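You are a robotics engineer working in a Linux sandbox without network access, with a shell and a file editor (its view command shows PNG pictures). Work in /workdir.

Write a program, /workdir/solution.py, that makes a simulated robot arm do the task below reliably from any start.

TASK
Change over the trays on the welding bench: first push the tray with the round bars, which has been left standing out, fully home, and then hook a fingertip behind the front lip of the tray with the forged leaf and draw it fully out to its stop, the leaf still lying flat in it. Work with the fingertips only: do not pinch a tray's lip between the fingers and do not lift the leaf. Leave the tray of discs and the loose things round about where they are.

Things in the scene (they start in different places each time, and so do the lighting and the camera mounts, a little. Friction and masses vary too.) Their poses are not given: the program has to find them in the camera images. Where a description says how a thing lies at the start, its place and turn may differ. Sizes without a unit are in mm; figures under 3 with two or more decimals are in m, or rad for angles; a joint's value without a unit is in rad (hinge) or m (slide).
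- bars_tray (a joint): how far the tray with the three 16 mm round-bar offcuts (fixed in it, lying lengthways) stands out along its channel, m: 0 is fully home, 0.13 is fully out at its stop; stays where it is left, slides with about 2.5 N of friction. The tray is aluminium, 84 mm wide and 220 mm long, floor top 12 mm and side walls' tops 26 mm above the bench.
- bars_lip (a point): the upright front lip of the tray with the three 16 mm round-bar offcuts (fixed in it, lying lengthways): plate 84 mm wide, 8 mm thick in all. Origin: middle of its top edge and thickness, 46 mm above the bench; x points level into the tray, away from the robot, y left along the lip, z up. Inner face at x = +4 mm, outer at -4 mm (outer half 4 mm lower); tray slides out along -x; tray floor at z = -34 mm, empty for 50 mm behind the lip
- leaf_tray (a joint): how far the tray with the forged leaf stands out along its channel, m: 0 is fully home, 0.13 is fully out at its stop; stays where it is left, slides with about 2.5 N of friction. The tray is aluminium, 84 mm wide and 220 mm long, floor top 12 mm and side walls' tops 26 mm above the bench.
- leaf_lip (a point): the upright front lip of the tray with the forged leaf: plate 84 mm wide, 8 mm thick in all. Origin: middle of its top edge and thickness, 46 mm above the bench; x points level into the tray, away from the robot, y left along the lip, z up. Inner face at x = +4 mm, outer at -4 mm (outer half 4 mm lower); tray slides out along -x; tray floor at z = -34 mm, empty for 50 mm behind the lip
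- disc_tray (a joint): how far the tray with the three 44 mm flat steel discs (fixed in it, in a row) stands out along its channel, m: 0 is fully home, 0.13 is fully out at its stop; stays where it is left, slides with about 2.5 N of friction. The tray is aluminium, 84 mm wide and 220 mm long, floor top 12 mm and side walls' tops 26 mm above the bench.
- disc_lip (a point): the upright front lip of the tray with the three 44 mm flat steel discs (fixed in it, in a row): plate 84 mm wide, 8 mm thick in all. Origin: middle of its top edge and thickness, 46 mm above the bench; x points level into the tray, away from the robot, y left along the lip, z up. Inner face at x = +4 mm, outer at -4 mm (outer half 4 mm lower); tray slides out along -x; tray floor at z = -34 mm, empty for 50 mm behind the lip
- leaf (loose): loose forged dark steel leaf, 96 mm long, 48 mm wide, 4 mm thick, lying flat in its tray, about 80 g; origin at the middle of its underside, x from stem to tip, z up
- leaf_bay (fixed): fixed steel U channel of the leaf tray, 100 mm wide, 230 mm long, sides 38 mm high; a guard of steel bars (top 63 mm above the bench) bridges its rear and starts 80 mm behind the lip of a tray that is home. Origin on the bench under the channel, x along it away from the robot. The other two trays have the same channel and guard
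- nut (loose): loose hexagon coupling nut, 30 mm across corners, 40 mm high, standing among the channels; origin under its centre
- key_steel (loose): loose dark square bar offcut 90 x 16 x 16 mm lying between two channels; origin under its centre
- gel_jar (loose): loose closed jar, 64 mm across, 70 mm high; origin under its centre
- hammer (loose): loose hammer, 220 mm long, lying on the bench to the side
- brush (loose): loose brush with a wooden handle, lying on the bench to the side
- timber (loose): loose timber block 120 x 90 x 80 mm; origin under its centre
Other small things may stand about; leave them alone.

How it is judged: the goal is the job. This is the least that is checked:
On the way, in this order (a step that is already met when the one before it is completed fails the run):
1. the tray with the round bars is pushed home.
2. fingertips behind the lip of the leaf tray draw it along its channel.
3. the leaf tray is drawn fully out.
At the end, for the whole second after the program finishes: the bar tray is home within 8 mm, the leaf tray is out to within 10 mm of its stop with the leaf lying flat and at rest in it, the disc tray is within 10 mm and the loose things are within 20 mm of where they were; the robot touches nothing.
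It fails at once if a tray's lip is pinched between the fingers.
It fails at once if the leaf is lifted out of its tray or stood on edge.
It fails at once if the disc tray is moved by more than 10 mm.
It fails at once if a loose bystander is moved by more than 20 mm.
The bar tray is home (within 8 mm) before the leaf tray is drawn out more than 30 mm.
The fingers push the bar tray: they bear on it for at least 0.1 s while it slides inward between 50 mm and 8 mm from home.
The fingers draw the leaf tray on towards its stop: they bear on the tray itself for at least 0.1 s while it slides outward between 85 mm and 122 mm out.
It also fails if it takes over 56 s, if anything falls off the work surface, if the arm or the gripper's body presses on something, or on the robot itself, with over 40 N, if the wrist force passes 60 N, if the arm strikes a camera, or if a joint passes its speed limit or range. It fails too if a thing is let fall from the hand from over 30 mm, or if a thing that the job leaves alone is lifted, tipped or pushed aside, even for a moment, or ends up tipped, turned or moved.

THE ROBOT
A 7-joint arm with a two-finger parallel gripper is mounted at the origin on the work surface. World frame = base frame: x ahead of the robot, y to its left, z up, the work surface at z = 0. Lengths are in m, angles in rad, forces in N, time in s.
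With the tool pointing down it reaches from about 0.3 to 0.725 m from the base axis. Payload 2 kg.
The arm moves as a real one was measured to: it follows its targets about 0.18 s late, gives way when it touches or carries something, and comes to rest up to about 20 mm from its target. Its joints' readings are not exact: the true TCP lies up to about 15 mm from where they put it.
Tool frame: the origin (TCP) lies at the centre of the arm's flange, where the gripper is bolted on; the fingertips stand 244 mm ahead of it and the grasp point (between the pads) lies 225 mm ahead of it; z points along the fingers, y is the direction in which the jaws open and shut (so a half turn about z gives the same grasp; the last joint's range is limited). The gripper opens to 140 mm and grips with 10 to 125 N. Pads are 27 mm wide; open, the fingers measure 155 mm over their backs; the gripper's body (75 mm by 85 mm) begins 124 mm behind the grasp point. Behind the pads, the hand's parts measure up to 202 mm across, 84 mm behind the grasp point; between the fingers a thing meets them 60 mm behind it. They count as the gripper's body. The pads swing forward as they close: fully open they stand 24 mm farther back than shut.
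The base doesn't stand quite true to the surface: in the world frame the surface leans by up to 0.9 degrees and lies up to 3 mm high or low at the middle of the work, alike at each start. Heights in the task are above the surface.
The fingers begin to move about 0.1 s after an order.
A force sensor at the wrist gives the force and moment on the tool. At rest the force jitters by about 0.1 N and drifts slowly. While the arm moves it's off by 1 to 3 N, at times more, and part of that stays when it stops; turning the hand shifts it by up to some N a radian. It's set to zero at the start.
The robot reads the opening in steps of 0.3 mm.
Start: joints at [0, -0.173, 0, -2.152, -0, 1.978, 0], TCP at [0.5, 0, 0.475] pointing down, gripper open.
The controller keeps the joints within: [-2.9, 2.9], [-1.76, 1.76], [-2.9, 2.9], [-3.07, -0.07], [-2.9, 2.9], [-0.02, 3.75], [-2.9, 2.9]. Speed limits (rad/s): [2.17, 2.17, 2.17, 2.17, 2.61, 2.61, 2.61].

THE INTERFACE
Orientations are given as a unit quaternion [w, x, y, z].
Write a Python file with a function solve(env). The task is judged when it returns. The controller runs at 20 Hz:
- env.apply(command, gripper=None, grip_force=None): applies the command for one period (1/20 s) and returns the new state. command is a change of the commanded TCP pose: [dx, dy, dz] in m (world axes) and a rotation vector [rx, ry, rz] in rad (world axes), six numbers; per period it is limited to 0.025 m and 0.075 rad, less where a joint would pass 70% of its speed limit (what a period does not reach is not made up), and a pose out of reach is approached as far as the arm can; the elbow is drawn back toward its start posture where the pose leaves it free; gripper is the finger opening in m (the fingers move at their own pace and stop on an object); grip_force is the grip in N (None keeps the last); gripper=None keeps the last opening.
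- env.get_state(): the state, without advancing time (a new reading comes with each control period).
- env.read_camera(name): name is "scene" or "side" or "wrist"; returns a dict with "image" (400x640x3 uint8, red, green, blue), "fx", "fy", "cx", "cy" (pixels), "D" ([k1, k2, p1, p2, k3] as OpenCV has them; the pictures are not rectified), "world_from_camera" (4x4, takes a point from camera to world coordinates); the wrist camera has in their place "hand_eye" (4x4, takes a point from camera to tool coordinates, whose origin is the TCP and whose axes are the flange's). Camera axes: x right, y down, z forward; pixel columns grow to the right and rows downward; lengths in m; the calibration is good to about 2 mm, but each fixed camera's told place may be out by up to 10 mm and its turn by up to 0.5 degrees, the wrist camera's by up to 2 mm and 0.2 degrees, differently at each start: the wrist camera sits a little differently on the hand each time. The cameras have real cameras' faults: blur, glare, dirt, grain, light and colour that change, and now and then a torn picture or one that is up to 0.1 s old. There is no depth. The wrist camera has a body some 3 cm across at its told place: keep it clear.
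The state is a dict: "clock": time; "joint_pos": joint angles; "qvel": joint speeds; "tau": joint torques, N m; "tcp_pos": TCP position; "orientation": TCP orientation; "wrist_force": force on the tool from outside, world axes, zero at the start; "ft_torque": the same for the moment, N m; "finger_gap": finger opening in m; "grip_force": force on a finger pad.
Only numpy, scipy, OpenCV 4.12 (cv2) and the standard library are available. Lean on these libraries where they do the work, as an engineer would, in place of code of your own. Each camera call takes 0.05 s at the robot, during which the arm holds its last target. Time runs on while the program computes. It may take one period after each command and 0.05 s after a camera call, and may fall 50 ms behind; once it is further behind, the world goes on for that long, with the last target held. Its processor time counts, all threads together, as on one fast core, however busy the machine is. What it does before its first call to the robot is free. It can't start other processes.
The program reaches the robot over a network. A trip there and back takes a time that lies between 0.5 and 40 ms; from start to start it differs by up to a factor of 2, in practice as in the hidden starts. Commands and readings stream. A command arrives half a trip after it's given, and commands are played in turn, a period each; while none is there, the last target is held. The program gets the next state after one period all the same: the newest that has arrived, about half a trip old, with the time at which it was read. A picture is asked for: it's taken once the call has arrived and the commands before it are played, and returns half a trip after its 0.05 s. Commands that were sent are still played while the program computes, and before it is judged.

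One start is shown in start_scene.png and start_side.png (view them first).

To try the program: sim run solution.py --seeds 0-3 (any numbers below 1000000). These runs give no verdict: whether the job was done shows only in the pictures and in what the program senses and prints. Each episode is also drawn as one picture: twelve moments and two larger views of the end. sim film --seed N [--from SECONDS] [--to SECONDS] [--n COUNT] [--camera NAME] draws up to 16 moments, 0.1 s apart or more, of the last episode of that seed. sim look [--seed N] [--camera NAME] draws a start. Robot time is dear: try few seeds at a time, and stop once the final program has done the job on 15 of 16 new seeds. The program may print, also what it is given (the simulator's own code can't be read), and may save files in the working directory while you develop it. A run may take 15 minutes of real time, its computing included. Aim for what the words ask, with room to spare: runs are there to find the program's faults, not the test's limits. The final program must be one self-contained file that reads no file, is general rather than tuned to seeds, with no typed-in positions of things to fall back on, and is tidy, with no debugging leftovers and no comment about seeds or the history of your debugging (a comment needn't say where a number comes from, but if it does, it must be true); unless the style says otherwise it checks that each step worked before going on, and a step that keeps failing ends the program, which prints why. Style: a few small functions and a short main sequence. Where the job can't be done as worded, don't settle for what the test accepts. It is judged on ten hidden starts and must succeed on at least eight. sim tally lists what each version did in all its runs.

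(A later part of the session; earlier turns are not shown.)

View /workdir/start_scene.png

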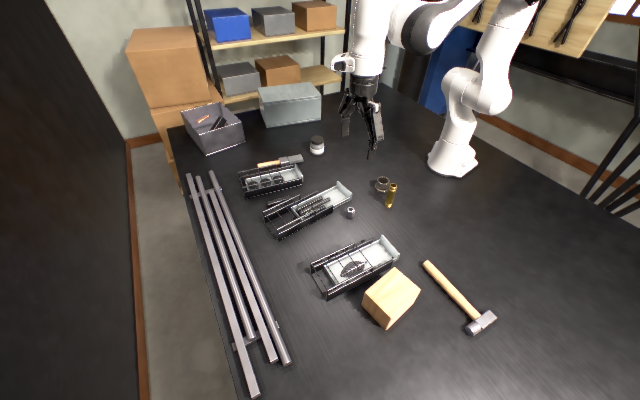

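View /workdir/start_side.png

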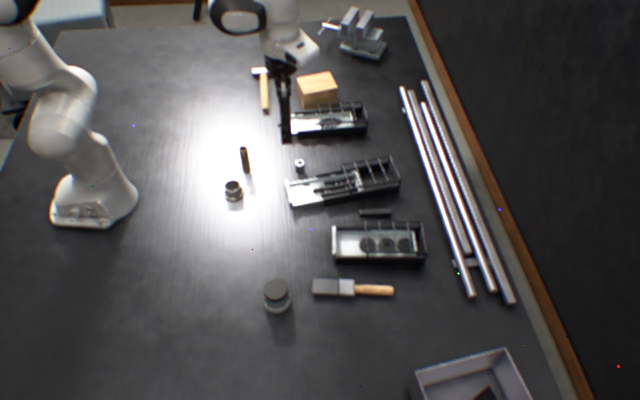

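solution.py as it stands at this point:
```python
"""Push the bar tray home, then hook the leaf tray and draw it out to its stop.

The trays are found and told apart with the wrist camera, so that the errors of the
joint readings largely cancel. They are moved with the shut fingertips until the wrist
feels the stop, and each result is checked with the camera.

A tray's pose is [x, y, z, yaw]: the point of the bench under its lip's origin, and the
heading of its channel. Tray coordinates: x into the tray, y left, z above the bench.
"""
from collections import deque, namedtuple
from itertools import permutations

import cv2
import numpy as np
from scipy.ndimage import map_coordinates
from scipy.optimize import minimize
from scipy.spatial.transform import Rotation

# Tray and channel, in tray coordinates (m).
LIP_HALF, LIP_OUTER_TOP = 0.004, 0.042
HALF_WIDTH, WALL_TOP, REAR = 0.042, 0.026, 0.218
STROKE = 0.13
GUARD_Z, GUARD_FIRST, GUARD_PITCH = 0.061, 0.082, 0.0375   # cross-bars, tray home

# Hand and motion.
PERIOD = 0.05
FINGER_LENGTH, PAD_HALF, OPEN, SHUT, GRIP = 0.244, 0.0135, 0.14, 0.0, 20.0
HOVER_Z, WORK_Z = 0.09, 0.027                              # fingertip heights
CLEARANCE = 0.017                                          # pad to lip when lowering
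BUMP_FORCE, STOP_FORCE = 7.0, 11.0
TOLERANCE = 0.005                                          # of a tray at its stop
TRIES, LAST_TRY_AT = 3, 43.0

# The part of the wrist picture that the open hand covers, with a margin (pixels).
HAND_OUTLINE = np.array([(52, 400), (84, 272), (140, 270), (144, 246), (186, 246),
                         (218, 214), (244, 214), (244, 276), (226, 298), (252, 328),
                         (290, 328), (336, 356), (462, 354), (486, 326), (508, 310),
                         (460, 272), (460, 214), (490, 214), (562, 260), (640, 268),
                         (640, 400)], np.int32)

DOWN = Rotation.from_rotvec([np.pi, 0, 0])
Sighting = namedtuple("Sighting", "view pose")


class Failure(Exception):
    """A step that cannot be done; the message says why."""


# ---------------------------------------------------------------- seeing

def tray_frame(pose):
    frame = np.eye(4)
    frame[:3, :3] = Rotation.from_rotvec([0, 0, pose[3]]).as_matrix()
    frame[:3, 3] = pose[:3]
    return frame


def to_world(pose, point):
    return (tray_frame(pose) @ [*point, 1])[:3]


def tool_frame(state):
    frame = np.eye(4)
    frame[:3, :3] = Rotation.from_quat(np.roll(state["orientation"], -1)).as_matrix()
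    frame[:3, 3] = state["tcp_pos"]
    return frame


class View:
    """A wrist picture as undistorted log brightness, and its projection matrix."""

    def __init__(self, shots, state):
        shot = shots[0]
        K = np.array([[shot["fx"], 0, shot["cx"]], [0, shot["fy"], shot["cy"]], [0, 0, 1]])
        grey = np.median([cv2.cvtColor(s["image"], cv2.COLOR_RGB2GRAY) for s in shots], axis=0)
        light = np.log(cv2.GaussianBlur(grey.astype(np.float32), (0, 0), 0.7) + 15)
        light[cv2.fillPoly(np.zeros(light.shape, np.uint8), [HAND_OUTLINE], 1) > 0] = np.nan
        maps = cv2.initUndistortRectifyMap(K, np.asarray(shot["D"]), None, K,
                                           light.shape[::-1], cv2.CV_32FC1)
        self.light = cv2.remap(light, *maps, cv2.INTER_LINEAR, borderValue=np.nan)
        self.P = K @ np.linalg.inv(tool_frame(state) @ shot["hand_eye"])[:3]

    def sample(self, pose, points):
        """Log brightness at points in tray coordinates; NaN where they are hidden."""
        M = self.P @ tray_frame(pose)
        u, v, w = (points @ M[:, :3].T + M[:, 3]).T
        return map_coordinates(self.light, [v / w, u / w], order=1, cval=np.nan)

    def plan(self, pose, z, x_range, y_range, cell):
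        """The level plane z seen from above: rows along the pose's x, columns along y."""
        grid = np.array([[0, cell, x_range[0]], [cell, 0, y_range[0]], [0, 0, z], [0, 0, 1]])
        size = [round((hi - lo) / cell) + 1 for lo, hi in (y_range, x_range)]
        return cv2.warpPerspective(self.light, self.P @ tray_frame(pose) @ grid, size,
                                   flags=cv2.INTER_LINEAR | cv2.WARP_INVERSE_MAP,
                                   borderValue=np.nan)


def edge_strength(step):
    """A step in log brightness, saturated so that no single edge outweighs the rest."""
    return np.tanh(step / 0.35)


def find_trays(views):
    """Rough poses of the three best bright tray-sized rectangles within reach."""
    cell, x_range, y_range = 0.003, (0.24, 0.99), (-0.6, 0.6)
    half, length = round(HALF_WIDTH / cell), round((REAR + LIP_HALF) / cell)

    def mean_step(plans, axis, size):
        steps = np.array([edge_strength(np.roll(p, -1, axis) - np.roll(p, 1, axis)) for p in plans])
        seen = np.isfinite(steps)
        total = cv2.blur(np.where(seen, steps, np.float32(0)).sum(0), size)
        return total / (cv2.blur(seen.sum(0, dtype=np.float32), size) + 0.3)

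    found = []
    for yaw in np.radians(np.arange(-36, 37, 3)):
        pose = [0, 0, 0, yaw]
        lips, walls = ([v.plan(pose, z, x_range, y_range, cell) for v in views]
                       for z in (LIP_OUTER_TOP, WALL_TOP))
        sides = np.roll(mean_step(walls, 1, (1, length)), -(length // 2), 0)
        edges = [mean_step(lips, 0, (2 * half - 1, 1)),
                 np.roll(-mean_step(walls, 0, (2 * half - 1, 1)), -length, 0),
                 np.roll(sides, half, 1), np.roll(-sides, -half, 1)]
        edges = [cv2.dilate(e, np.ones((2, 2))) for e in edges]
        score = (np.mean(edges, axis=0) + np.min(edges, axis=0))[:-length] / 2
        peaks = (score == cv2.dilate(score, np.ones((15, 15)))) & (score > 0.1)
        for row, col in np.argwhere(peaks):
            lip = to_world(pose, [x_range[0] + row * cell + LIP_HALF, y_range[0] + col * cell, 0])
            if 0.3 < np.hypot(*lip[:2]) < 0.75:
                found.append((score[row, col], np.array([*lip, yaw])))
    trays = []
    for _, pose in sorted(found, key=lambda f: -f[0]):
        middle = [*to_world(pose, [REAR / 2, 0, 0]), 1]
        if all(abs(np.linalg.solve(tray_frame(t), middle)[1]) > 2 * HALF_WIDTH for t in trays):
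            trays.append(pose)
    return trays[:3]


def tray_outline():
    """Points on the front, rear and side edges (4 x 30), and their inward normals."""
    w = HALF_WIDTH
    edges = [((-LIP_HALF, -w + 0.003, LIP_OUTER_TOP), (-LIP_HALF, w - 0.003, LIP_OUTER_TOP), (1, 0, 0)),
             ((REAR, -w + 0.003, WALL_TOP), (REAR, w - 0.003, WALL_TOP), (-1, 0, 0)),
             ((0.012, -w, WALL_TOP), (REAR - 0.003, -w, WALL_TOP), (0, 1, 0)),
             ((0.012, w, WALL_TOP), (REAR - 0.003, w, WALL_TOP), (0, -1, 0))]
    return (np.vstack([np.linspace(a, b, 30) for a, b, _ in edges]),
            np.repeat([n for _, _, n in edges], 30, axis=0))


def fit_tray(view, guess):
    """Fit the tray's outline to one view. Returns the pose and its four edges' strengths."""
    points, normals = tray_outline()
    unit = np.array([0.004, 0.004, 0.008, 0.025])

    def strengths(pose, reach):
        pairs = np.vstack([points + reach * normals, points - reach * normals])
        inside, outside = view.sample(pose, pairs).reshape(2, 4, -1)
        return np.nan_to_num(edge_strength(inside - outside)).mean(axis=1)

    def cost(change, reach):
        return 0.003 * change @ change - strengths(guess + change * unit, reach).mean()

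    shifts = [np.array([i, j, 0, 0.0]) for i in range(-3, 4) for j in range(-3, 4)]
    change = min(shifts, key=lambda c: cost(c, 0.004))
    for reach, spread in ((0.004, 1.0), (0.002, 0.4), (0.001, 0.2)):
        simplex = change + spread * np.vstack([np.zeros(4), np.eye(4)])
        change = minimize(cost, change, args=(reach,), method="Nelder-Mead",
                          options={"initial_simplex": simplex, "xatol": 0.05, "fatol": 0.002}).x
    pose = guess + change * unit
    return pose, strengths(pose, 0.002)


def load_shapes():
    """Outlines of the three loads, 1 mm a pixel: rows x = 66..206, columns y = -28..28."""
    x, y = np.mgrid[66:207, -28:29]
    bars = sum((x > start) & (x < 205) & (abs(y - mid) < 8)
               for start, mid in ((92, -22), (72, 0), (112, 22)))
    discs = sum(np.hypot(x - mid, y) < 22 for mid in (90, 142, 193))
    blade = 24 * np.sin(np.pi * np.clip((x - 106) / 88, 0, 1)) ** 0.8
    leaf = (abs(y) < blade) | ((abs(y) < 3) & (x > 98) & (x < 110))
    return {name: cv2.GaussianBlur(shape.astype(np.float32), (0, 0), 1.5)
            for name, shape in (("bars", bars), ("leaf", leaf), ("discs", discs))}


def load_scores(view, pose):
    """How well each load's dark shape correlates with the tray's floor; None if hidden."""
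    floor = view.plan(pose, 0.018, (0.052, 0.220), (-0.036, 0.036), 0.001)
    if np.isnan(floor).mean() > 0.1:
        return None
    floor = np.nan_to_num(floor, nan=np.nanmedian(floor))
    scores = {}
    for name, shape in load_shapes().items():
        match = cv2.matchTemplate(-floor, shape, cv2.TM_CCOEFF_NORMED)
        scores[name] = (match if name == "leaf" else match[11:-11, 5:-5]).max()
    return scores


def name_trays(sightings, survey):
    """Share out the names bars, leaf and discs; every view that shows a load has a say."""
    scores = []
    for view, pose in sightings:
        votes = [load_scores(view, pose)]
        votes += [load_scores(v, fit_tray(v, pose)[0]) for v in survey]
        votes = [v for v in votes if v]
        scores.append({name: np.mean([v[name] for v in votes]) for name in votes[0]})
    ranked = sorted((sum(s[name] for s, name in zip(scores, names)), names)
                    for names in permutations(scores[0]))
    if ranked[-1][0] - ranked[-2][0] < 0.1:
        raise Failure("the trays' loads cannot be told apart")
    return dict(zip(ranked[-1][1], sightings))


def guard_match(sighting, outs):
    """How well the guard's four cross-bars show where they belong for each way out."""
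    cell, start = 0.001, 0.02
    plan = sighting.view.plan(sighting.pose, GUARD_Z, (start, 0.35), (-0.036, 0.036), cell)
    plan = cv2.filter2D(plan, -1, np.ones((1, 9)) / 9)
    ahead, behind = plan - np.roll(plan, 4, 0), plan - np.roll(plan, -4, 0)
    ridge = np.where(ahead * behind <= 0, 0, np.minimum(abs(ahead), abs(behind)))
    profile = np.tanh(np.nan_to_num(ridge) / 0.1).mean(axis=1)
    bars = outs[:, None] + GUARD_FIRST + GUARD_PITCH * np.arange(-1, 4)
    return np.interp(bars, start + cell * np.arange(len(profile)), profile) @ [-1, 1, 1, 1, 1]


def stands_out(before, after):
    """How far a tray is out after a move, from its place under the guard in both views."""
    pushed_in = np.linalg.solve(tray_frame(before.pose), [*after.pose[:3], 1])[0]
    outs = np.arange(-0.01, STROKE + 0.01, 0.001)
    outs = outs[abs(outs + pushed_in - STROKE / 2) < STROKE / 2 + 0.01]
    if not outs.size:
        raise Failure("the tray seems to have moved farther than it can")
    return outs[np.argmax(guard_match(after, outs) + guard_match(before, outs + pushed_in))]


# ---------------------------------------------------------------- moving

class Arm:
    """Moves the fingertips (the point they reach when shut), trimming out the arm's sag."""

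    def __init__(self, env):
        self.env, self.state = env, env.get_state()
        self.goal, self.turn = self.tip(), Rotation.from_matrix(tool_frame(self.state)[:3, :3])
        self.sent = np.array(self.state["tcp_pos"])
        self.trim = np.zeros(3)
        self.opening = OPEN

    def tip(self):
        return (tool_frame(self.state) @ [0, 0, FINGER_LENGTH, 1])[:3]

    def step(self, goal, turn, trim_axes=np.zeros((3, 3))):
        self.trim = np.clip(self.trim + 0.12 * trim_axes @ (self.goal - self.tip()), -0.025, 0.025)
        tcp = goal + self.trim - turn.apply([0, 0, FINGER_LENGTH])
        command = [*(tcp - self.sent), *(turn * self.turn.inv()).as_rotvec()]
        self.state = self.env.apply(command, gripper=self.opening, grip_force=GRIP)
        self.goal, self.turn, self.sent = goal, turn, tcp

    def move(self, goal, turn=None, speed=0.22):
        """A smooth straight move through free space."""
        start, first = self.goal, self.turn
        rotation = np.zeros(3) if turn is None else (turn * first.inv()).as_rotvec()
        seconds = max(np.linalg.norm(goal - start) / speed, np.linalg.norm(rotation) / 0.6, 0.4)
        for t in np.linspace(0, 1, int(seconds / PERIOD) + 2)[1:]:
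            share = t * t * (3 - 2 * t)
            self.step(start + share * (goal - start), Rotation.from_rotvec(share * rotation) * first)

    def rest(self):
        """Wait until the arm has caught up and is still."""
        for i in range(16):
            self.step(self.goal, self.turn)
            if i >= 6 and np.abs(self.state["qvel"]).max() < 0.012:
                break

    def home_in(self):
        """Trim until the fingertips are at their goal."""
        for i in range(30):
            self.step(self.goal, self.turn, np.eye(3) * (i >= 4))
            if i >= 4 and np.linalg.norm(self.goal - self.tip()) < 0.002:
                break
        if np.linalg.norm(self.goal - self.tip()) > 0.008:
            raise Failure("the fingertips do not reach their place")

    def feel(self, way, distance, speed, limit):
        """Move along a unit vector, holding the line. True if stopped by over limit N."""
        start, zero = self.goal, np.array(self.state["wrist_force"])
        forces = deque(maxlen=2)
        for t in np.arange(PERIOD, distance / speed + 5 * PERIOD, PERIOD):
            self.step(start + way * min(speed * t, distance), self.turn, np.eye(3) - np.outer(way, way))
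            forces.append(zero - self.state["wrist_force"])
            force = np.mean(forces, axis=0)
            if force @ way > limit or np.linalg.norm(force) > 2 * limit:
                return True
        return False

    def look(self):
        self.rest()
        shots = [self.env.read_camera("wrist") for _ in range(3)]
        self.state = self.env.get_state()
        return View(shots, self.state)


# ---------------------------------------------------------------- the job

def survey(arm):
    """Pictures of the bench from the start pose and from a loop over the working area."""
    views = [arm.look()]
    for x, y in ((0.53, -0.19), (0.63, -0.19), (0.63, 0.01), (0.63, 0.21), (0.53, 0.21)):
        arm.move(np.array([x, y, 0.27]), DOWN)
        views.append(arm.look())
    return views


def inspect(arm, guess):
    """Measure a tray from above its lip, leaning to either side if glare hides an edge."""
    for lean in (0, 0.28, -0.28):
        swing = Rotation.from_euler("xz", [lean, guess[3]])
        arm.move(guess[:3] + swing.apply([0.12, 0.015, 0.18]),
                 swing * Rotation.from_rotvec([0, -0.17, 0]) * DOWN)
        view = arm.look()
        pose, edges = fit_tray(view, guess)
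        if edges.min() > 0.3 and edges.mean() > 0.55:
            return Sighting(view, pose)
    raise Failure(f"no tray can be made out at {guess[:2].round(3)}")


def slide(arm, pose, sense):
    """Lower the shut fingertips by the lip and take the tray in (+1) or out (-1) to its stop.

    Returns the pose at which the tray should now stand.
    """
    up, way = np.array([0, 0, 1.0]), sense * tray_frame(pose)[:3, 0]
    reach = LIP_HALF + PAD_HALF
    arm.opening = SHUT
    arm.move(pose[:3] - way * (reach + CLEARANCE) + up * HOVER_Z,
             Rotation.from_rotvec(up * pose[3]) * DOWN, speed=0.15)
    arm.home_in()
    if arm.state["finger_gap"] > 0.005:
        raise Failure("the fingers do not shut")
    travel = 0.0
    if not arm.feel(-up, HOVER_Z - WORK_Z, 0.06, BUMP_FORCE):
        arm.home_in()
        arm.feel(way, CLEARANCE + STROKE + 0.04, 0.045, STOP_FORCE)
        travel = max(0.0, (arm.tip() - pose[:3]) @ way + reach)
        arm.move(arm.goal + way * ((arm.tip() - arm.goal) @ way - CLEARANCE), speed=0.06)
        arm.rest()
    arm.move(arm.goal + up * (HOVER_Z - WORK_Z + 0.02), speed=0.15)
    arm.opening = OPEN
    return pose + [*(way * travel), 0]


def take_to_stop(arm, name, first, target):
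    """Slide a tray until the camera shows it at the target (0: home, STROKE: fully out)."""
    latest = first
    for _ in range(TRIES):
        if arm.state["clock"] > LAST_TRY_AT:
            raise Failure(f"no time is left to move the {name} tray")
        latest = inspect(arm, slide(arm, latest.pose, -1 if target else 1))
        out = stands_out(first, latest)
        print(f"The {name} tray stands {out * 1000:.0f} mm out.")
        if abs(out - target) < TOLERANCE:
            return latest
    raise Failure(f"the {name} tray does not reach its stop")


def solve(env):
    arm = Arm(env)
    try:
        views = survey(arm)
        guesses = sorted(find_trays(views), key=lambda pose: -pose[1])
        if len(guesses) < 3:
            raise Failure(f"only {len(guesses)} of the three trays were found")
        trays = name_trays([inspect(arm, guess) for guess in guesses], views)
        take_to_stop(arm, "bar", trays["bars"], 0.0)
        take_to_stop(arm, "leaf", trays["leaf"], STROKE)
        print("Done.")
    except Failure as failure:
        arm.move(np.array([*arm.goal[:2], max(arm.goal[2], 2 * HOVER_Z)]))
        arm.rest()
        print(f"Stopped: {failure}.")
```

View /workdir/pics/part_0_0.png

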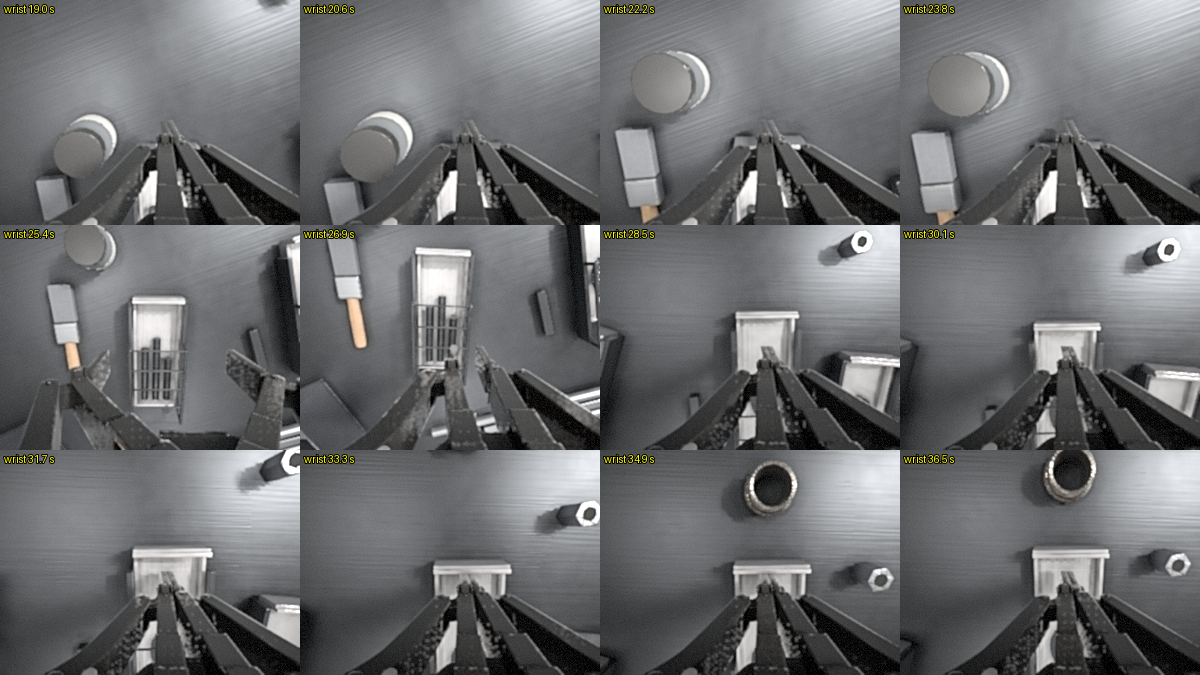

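```bash
cd /workdir; python3 - <<'E'
s=open('solution.py').read()
s=s.replace("0.09, 0.027  ","0.09, 0.028  ")
s=s.replace("3, 43.0","3, 42.0")
s=s.replace('''    if not arm.feel(-up, HOVER_Z - WORK_Z, 0.06, BUMP_FORCE):
        arm.home_in()
        arm.feel(way, CLEARANCE + STROKE + 0.04, 0.045, STOP_FORCE)
''','''    bumped = arm.feel(-up, HOVER_Z - WORK_Z, 0.06, BUMP_FORCE)
    if bumped or arm.tip()[2] - pose[2] > WORK_Z + 0.01:
        print("The fingertips did not get down beside the lip.")
    else:
        arm.feel(way, CLEARANCE + STROKE + 0.05, 0.045, STOP_FORCE)
''')
s=s.replace("distance / speed + 5 * PERIOD","distance / speed + 8 * PERIOD")
open('solution.py','w').write(s)
E
cat solution.py devtail.py > dev.py; for s in 121 122 120 117 126; do sim run dev.py --seeds $s; done
```

```text
seed 121: ran (40.88 s, 0.9 s of it while the program computed)
  peaks (forces smoothed over 0.04 s; joint_speed as a share of its limit): {'wrist_N': 14.95, 'joint_speed': 0.49}
  printed:
      inspect t=11.4 1 [ 0.5313  0.2798 -0.0012 -0.2663] d [-0.0025  0.0067 -0.0012 -0.0045] [0.97 0.91 0.99 0.99] {'bars': 0.74, 'leaf': 0.43, 'discs': 0.02}
      inspect t=13.0 1 [ 0.5492  0.0681 -0.0019 -0.0165] d [-0.0008  0.0051 -0.0019 -0.0165] [0.97 0.6  0.98 0.89] {'bars': 0.15, 'leaf': 0.82, 'discs': 0.16}
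      inspect t=15.5 1 [ 0.5686 -0.2016 -0.0014 -0.2456] d [-0.0024  0.0011 -0.0014  0.0162] [0.99 0.98 0.97 0.6 ] {'bars': -0.07, 'leaf': 0.38, 'discs': 0.85}
      feel t=21.6 False moved 0.0620 err [ 0.0008  0.0001 -0.0003] F [-0.  -0.3  0.2]
      feel t=24.9 True moved 0.1028 err [-0.0417  0.0094  0.0003] F [-12.4  -1.    3.8]
      inspect t=28.5 1 [ 0.6156  0.2561  0.0007 -0.2707] d [ 0.0008 -0.001   0.0019 -0.0044] [0.99 0.89 0.98 0.96] {'bars': 0.68, 'leaf': 0.39, 'discs': 0.02}
    The bar tray stands -3 mm out.
      feel t=32.4 False moved 0.0585 err [-0.0012 -0.0002  0.0036] F [ 0.2 -0.3 -0.1]
      feel t=36.2 True moved 0.1217 err [ 0.0459 -0.0006  0.0018] F [11.9  1.8 -4.8]
      inspect t=39.5 1 [ 0.4438  0.0723 -0.0035 -0.0162] d [ 0.0004  0.0024 -0.0016  0.0002] [0.95 0.78 0.99 0.96] {'bars': 0.15, 'leaf': 0.84, 'discs': 0.16}
    The leaf tray stands 128 mm out.
    Done.
    /workdir/runs/r001_698.pkl
seed 121 drawn, picture: /workdir/pics/film_9_121.png
1 run
seed 122: ran (38.96 s, 0.97 s of it while the program computed)
  peaks (forces smoothed over 0.04 s; joint_speed as a share of its limit): {'wrist_N': 14.77, 'joint_speed': 0.49}
  printed:
      inspect t=11.4 1 [ 0.5983  0.2112 -0.0043 -0.0738] d [-0.0011 -0.0003 -0.0043  0.0309] [0.78 0.94 0.85 0.73] {'bars': 0.12, 'leaf': 0.84, 'discs': 0.15}
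      inspect t=13.2 1 [ 0.6432 -0.0336 -0.0035  0.0085] d [ 0.0032  0.0024 -0.0035  0.0085] [0.96 0.94 0.94 0.88] {'bars': -0.01, 'leaf': 0.35, 'discs': 0.83}
      inspect t=15.0 1 [ 0.5533 -0.2274 -0.0041 -0.0245] d [-0.0096  0.0004 -0.0041  0.0279] [0.95 0.98 0.97 0.77] {'bars': 0.52, 'leaf': 0.45, 'discs': 0.14}
      feel t=19.0 False moved 0.0583 err [-0.0017  0.0005  0.004 ] F [ 0.3 -0.1  0. ]
      feel t=21.8 True moved 0.0878 err [-0.0377 -0.0009  0.001 ] F [-11.3  -0.6   5.9]
      inspect t=25.4 1 [ 0.6228 -0.2295 -0.0039 -0.0253] d [ 0.0004 -0.0004  0.0002 -0.0008] [0.96 0.88 0.93 0.72] {'bars': 0.48, 'leaf': 0.46, 'discs': 0.15}
    The bar tray stands -2 mm out.
      feel t=30.5 False moved 0.0610 err [0.0024 0.0003 0.0002] F [-0.   0.1 -0.1]
      feel t=34.3 True moved 0.1281 err [ 0.043  -0.0025  0.0008] F [11.9  0.4 -5.1]
      inspect t=37.6 1 [ 0.4938  0.2203 -0.0055 -0.0706] d [ 0.0039  0.0011 -0.0011  0.0033] [0.89 0.84 0.91 0.89] {'bars': 0.03, 'leaf': 0.75, 'discs': 0.16}
    The leaf tray stands 129 mm out.
    Done.
    /workdir/runs/r002_784.pkl
seed 122 drawn, picture: /workdir/pics/film_10_122.png
1 run
seed 120: ran (42.14 s, 0.95 s of it while the program computed)
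  peaks (forces smoothed over 0.04 s; joint_speed as a share of its limit): {'wrist_N': 16.15, 'joint_speed': 0.49}
  printed:
      inspect t=10.7 1 [ 0.4569  0.2062 -0.0025  0.3405] d [ 0.001   0.0045 -0.0025  0.0263] [0.8  0.98 0.75 0.91] {'bars': 0.72, 'leaf': 0.36, 'discs': 0.07}
      inspect t=13.2 1 [ 0.5737 -0.0449 -0.0012 -0.023 ] d [ 0.0027  0.0031 -0.0012 -0.023 ] [0.74 0.94 0.66 0.81] {'bars': 0.14, 'leaf': 0.43, 'discs': 0.16}
      inspect t=15.7 1 [ 0.6012 -0.2961  0.0011 -0.3592] d [-0.0073  0.005   0.0011  0.0074] [0.55 0.56 0.7  0.8 ] {'bars': 0.14, 'leaf': 0.26, 'discs': 0.6}
      feel t=22.8 False moved 0.0574 err [-0.0014  0.0009  0.0049] F [-0.1 -0.  -0.2]
      feel t=26.1 True moved 0.1153 err [-0.0361 -0.014   0.0003] F [-10.6  -5.9   6.3]
      inspect t=29.6 1 [ 0.5487  0.2377 -0.0016  0.3423] d [ 0.     -0.001   0.0009  0.0018] [0.77 0.98 0.66 0.84] {'bars': 0.73, 'leaf': 0.31, 'discs': 0.0}
    The bar tray stands -3 mm out.
      feel t=33.6 False moved 0.0638 err [-0.0004  0.0005 -0.0026] F [ 0.1 -0.1  0.1]
      feel t=37.6 True moved 0.1358 err [0.0439 0.0002 0.0018] F [11.9  3.4 -6.4]
      inspect t=40.8 1 [ 0.454  -0.0412 -0.0027 -0.0203] d [-0.0006  0.0009 -0.0015  0.0027] [0.71 0.9  0.67 0.91] {'bars': 0.14, 'leaf': 0.38, 'discs': 0.19}
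    The leaf tray stands 128 mm out.
    Done.
    /workdir/runs/r003_350.pkl
seed 120 drawn, picture: /workdir/pics/film_11_120.png
1 run
seed 117: ran (41.38 s, 0.98 s of it while the program computed)
  peaks (forces smoothed over 0.04 s; joint_speed as a share of its limit): {'wrist_N': 16.3, 'joint_speed': 0.49}
  printed:
      inspect t=11.2 1 [ 0.5092  0.1795 -0.007   0.2474] d [ 0.0002  0.0008 -0.007   0.0379] [0.97 0.89 0.82 0.98] {'bars': 0.34, 'leaf': 0.36, 'discs': 0.28}
      inspect t=12.9 1 [ 0.5754 -0.0086 -0.0055 -0.0208] d [ 0.0014  0.0034 -0.0055 -0.0208] [0.97 0.96 0.61 0.95] {'bars': 0.23, 'leaf': 0.76, 'discs': 0.05}
      inspect t=14.9 1 [ 0.5717 -0.205  -0.0115 -0.0358] d [ 0.0047  0.0019 -0.0115  0.0165] [0.7  0.92 0.79 0.96] {'bars': -0.12, 'leaf': 0.3, 'discs': 0.66}
      feel t=20.8 False moved 0.0578 err [-0.0014 -0.0005  0.0045] F [-0.2 -0.1 -0.3]
      feel t=24.6 True moved 0.1357 err [-0.0354 -0.0099  0.0008] F [-10.7  -4.4   6.6]
      inspect t=28.3 1 [ 0.6233  0.2078 -0.0047  0.2428] d [ 0.0005 -0.0004  0.0023 -0.0046] [0.98 0.87 0.54 0.96] {'bars': 0.32, 'leaf': 0.36, 'discs': 0.27}
    The bar tray stands -3 mm out.
      feel t=33.2 False moved 0.0593 err [0.0001 0.0001 0.0033] F [-0.2 -0.2 -0.2]
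      feel t=36.9 True moved 0.1206 err [0.0438 0.0005 0.0014] F [12.   2.3 -6.7]
      inspect t=40.0 1 [ 0.4717 -0.006  -0.0076 -0.0171] d [-0.0002  0.0005 -0.0021  0.0037] [0.97 0.96 0.87 0.99] {'bars': 0.21, 'leaf': 0.79, 'discs': 0.11}
    The leaf tray stands 130 mm out.
    Done.
    /workdir/runs/r004_808.pkl
seed 117 drawn, picture: /workdir/pics/film_12_117.png
1 run
seed 126: ran (20.02 s, 0.53 s of it while the program computed)
  peaks (forces smoothed over 0.04 s; joint_speed as a share of its limit): {'wrist_N': 5.71, 'joint_speed': 0.54}
  printed:
      inspect t=11.4 1 [ 0.4165  0.1515 -0.0055  0.4305] d [-0.0008  0.0019 -0.0055  0.0116] [0.98 0.94 0.98 0.99] {'bars': 0.58, 'leaf': 0.37, 'discs': 0.14}
    Stopped: no tray can be made out at [ 0.709 -0.045].
    /workdir/runs/r005_765.pkl
seed 126 drawn, picture: /workdir/pics/film_13_126.png
1 run
```

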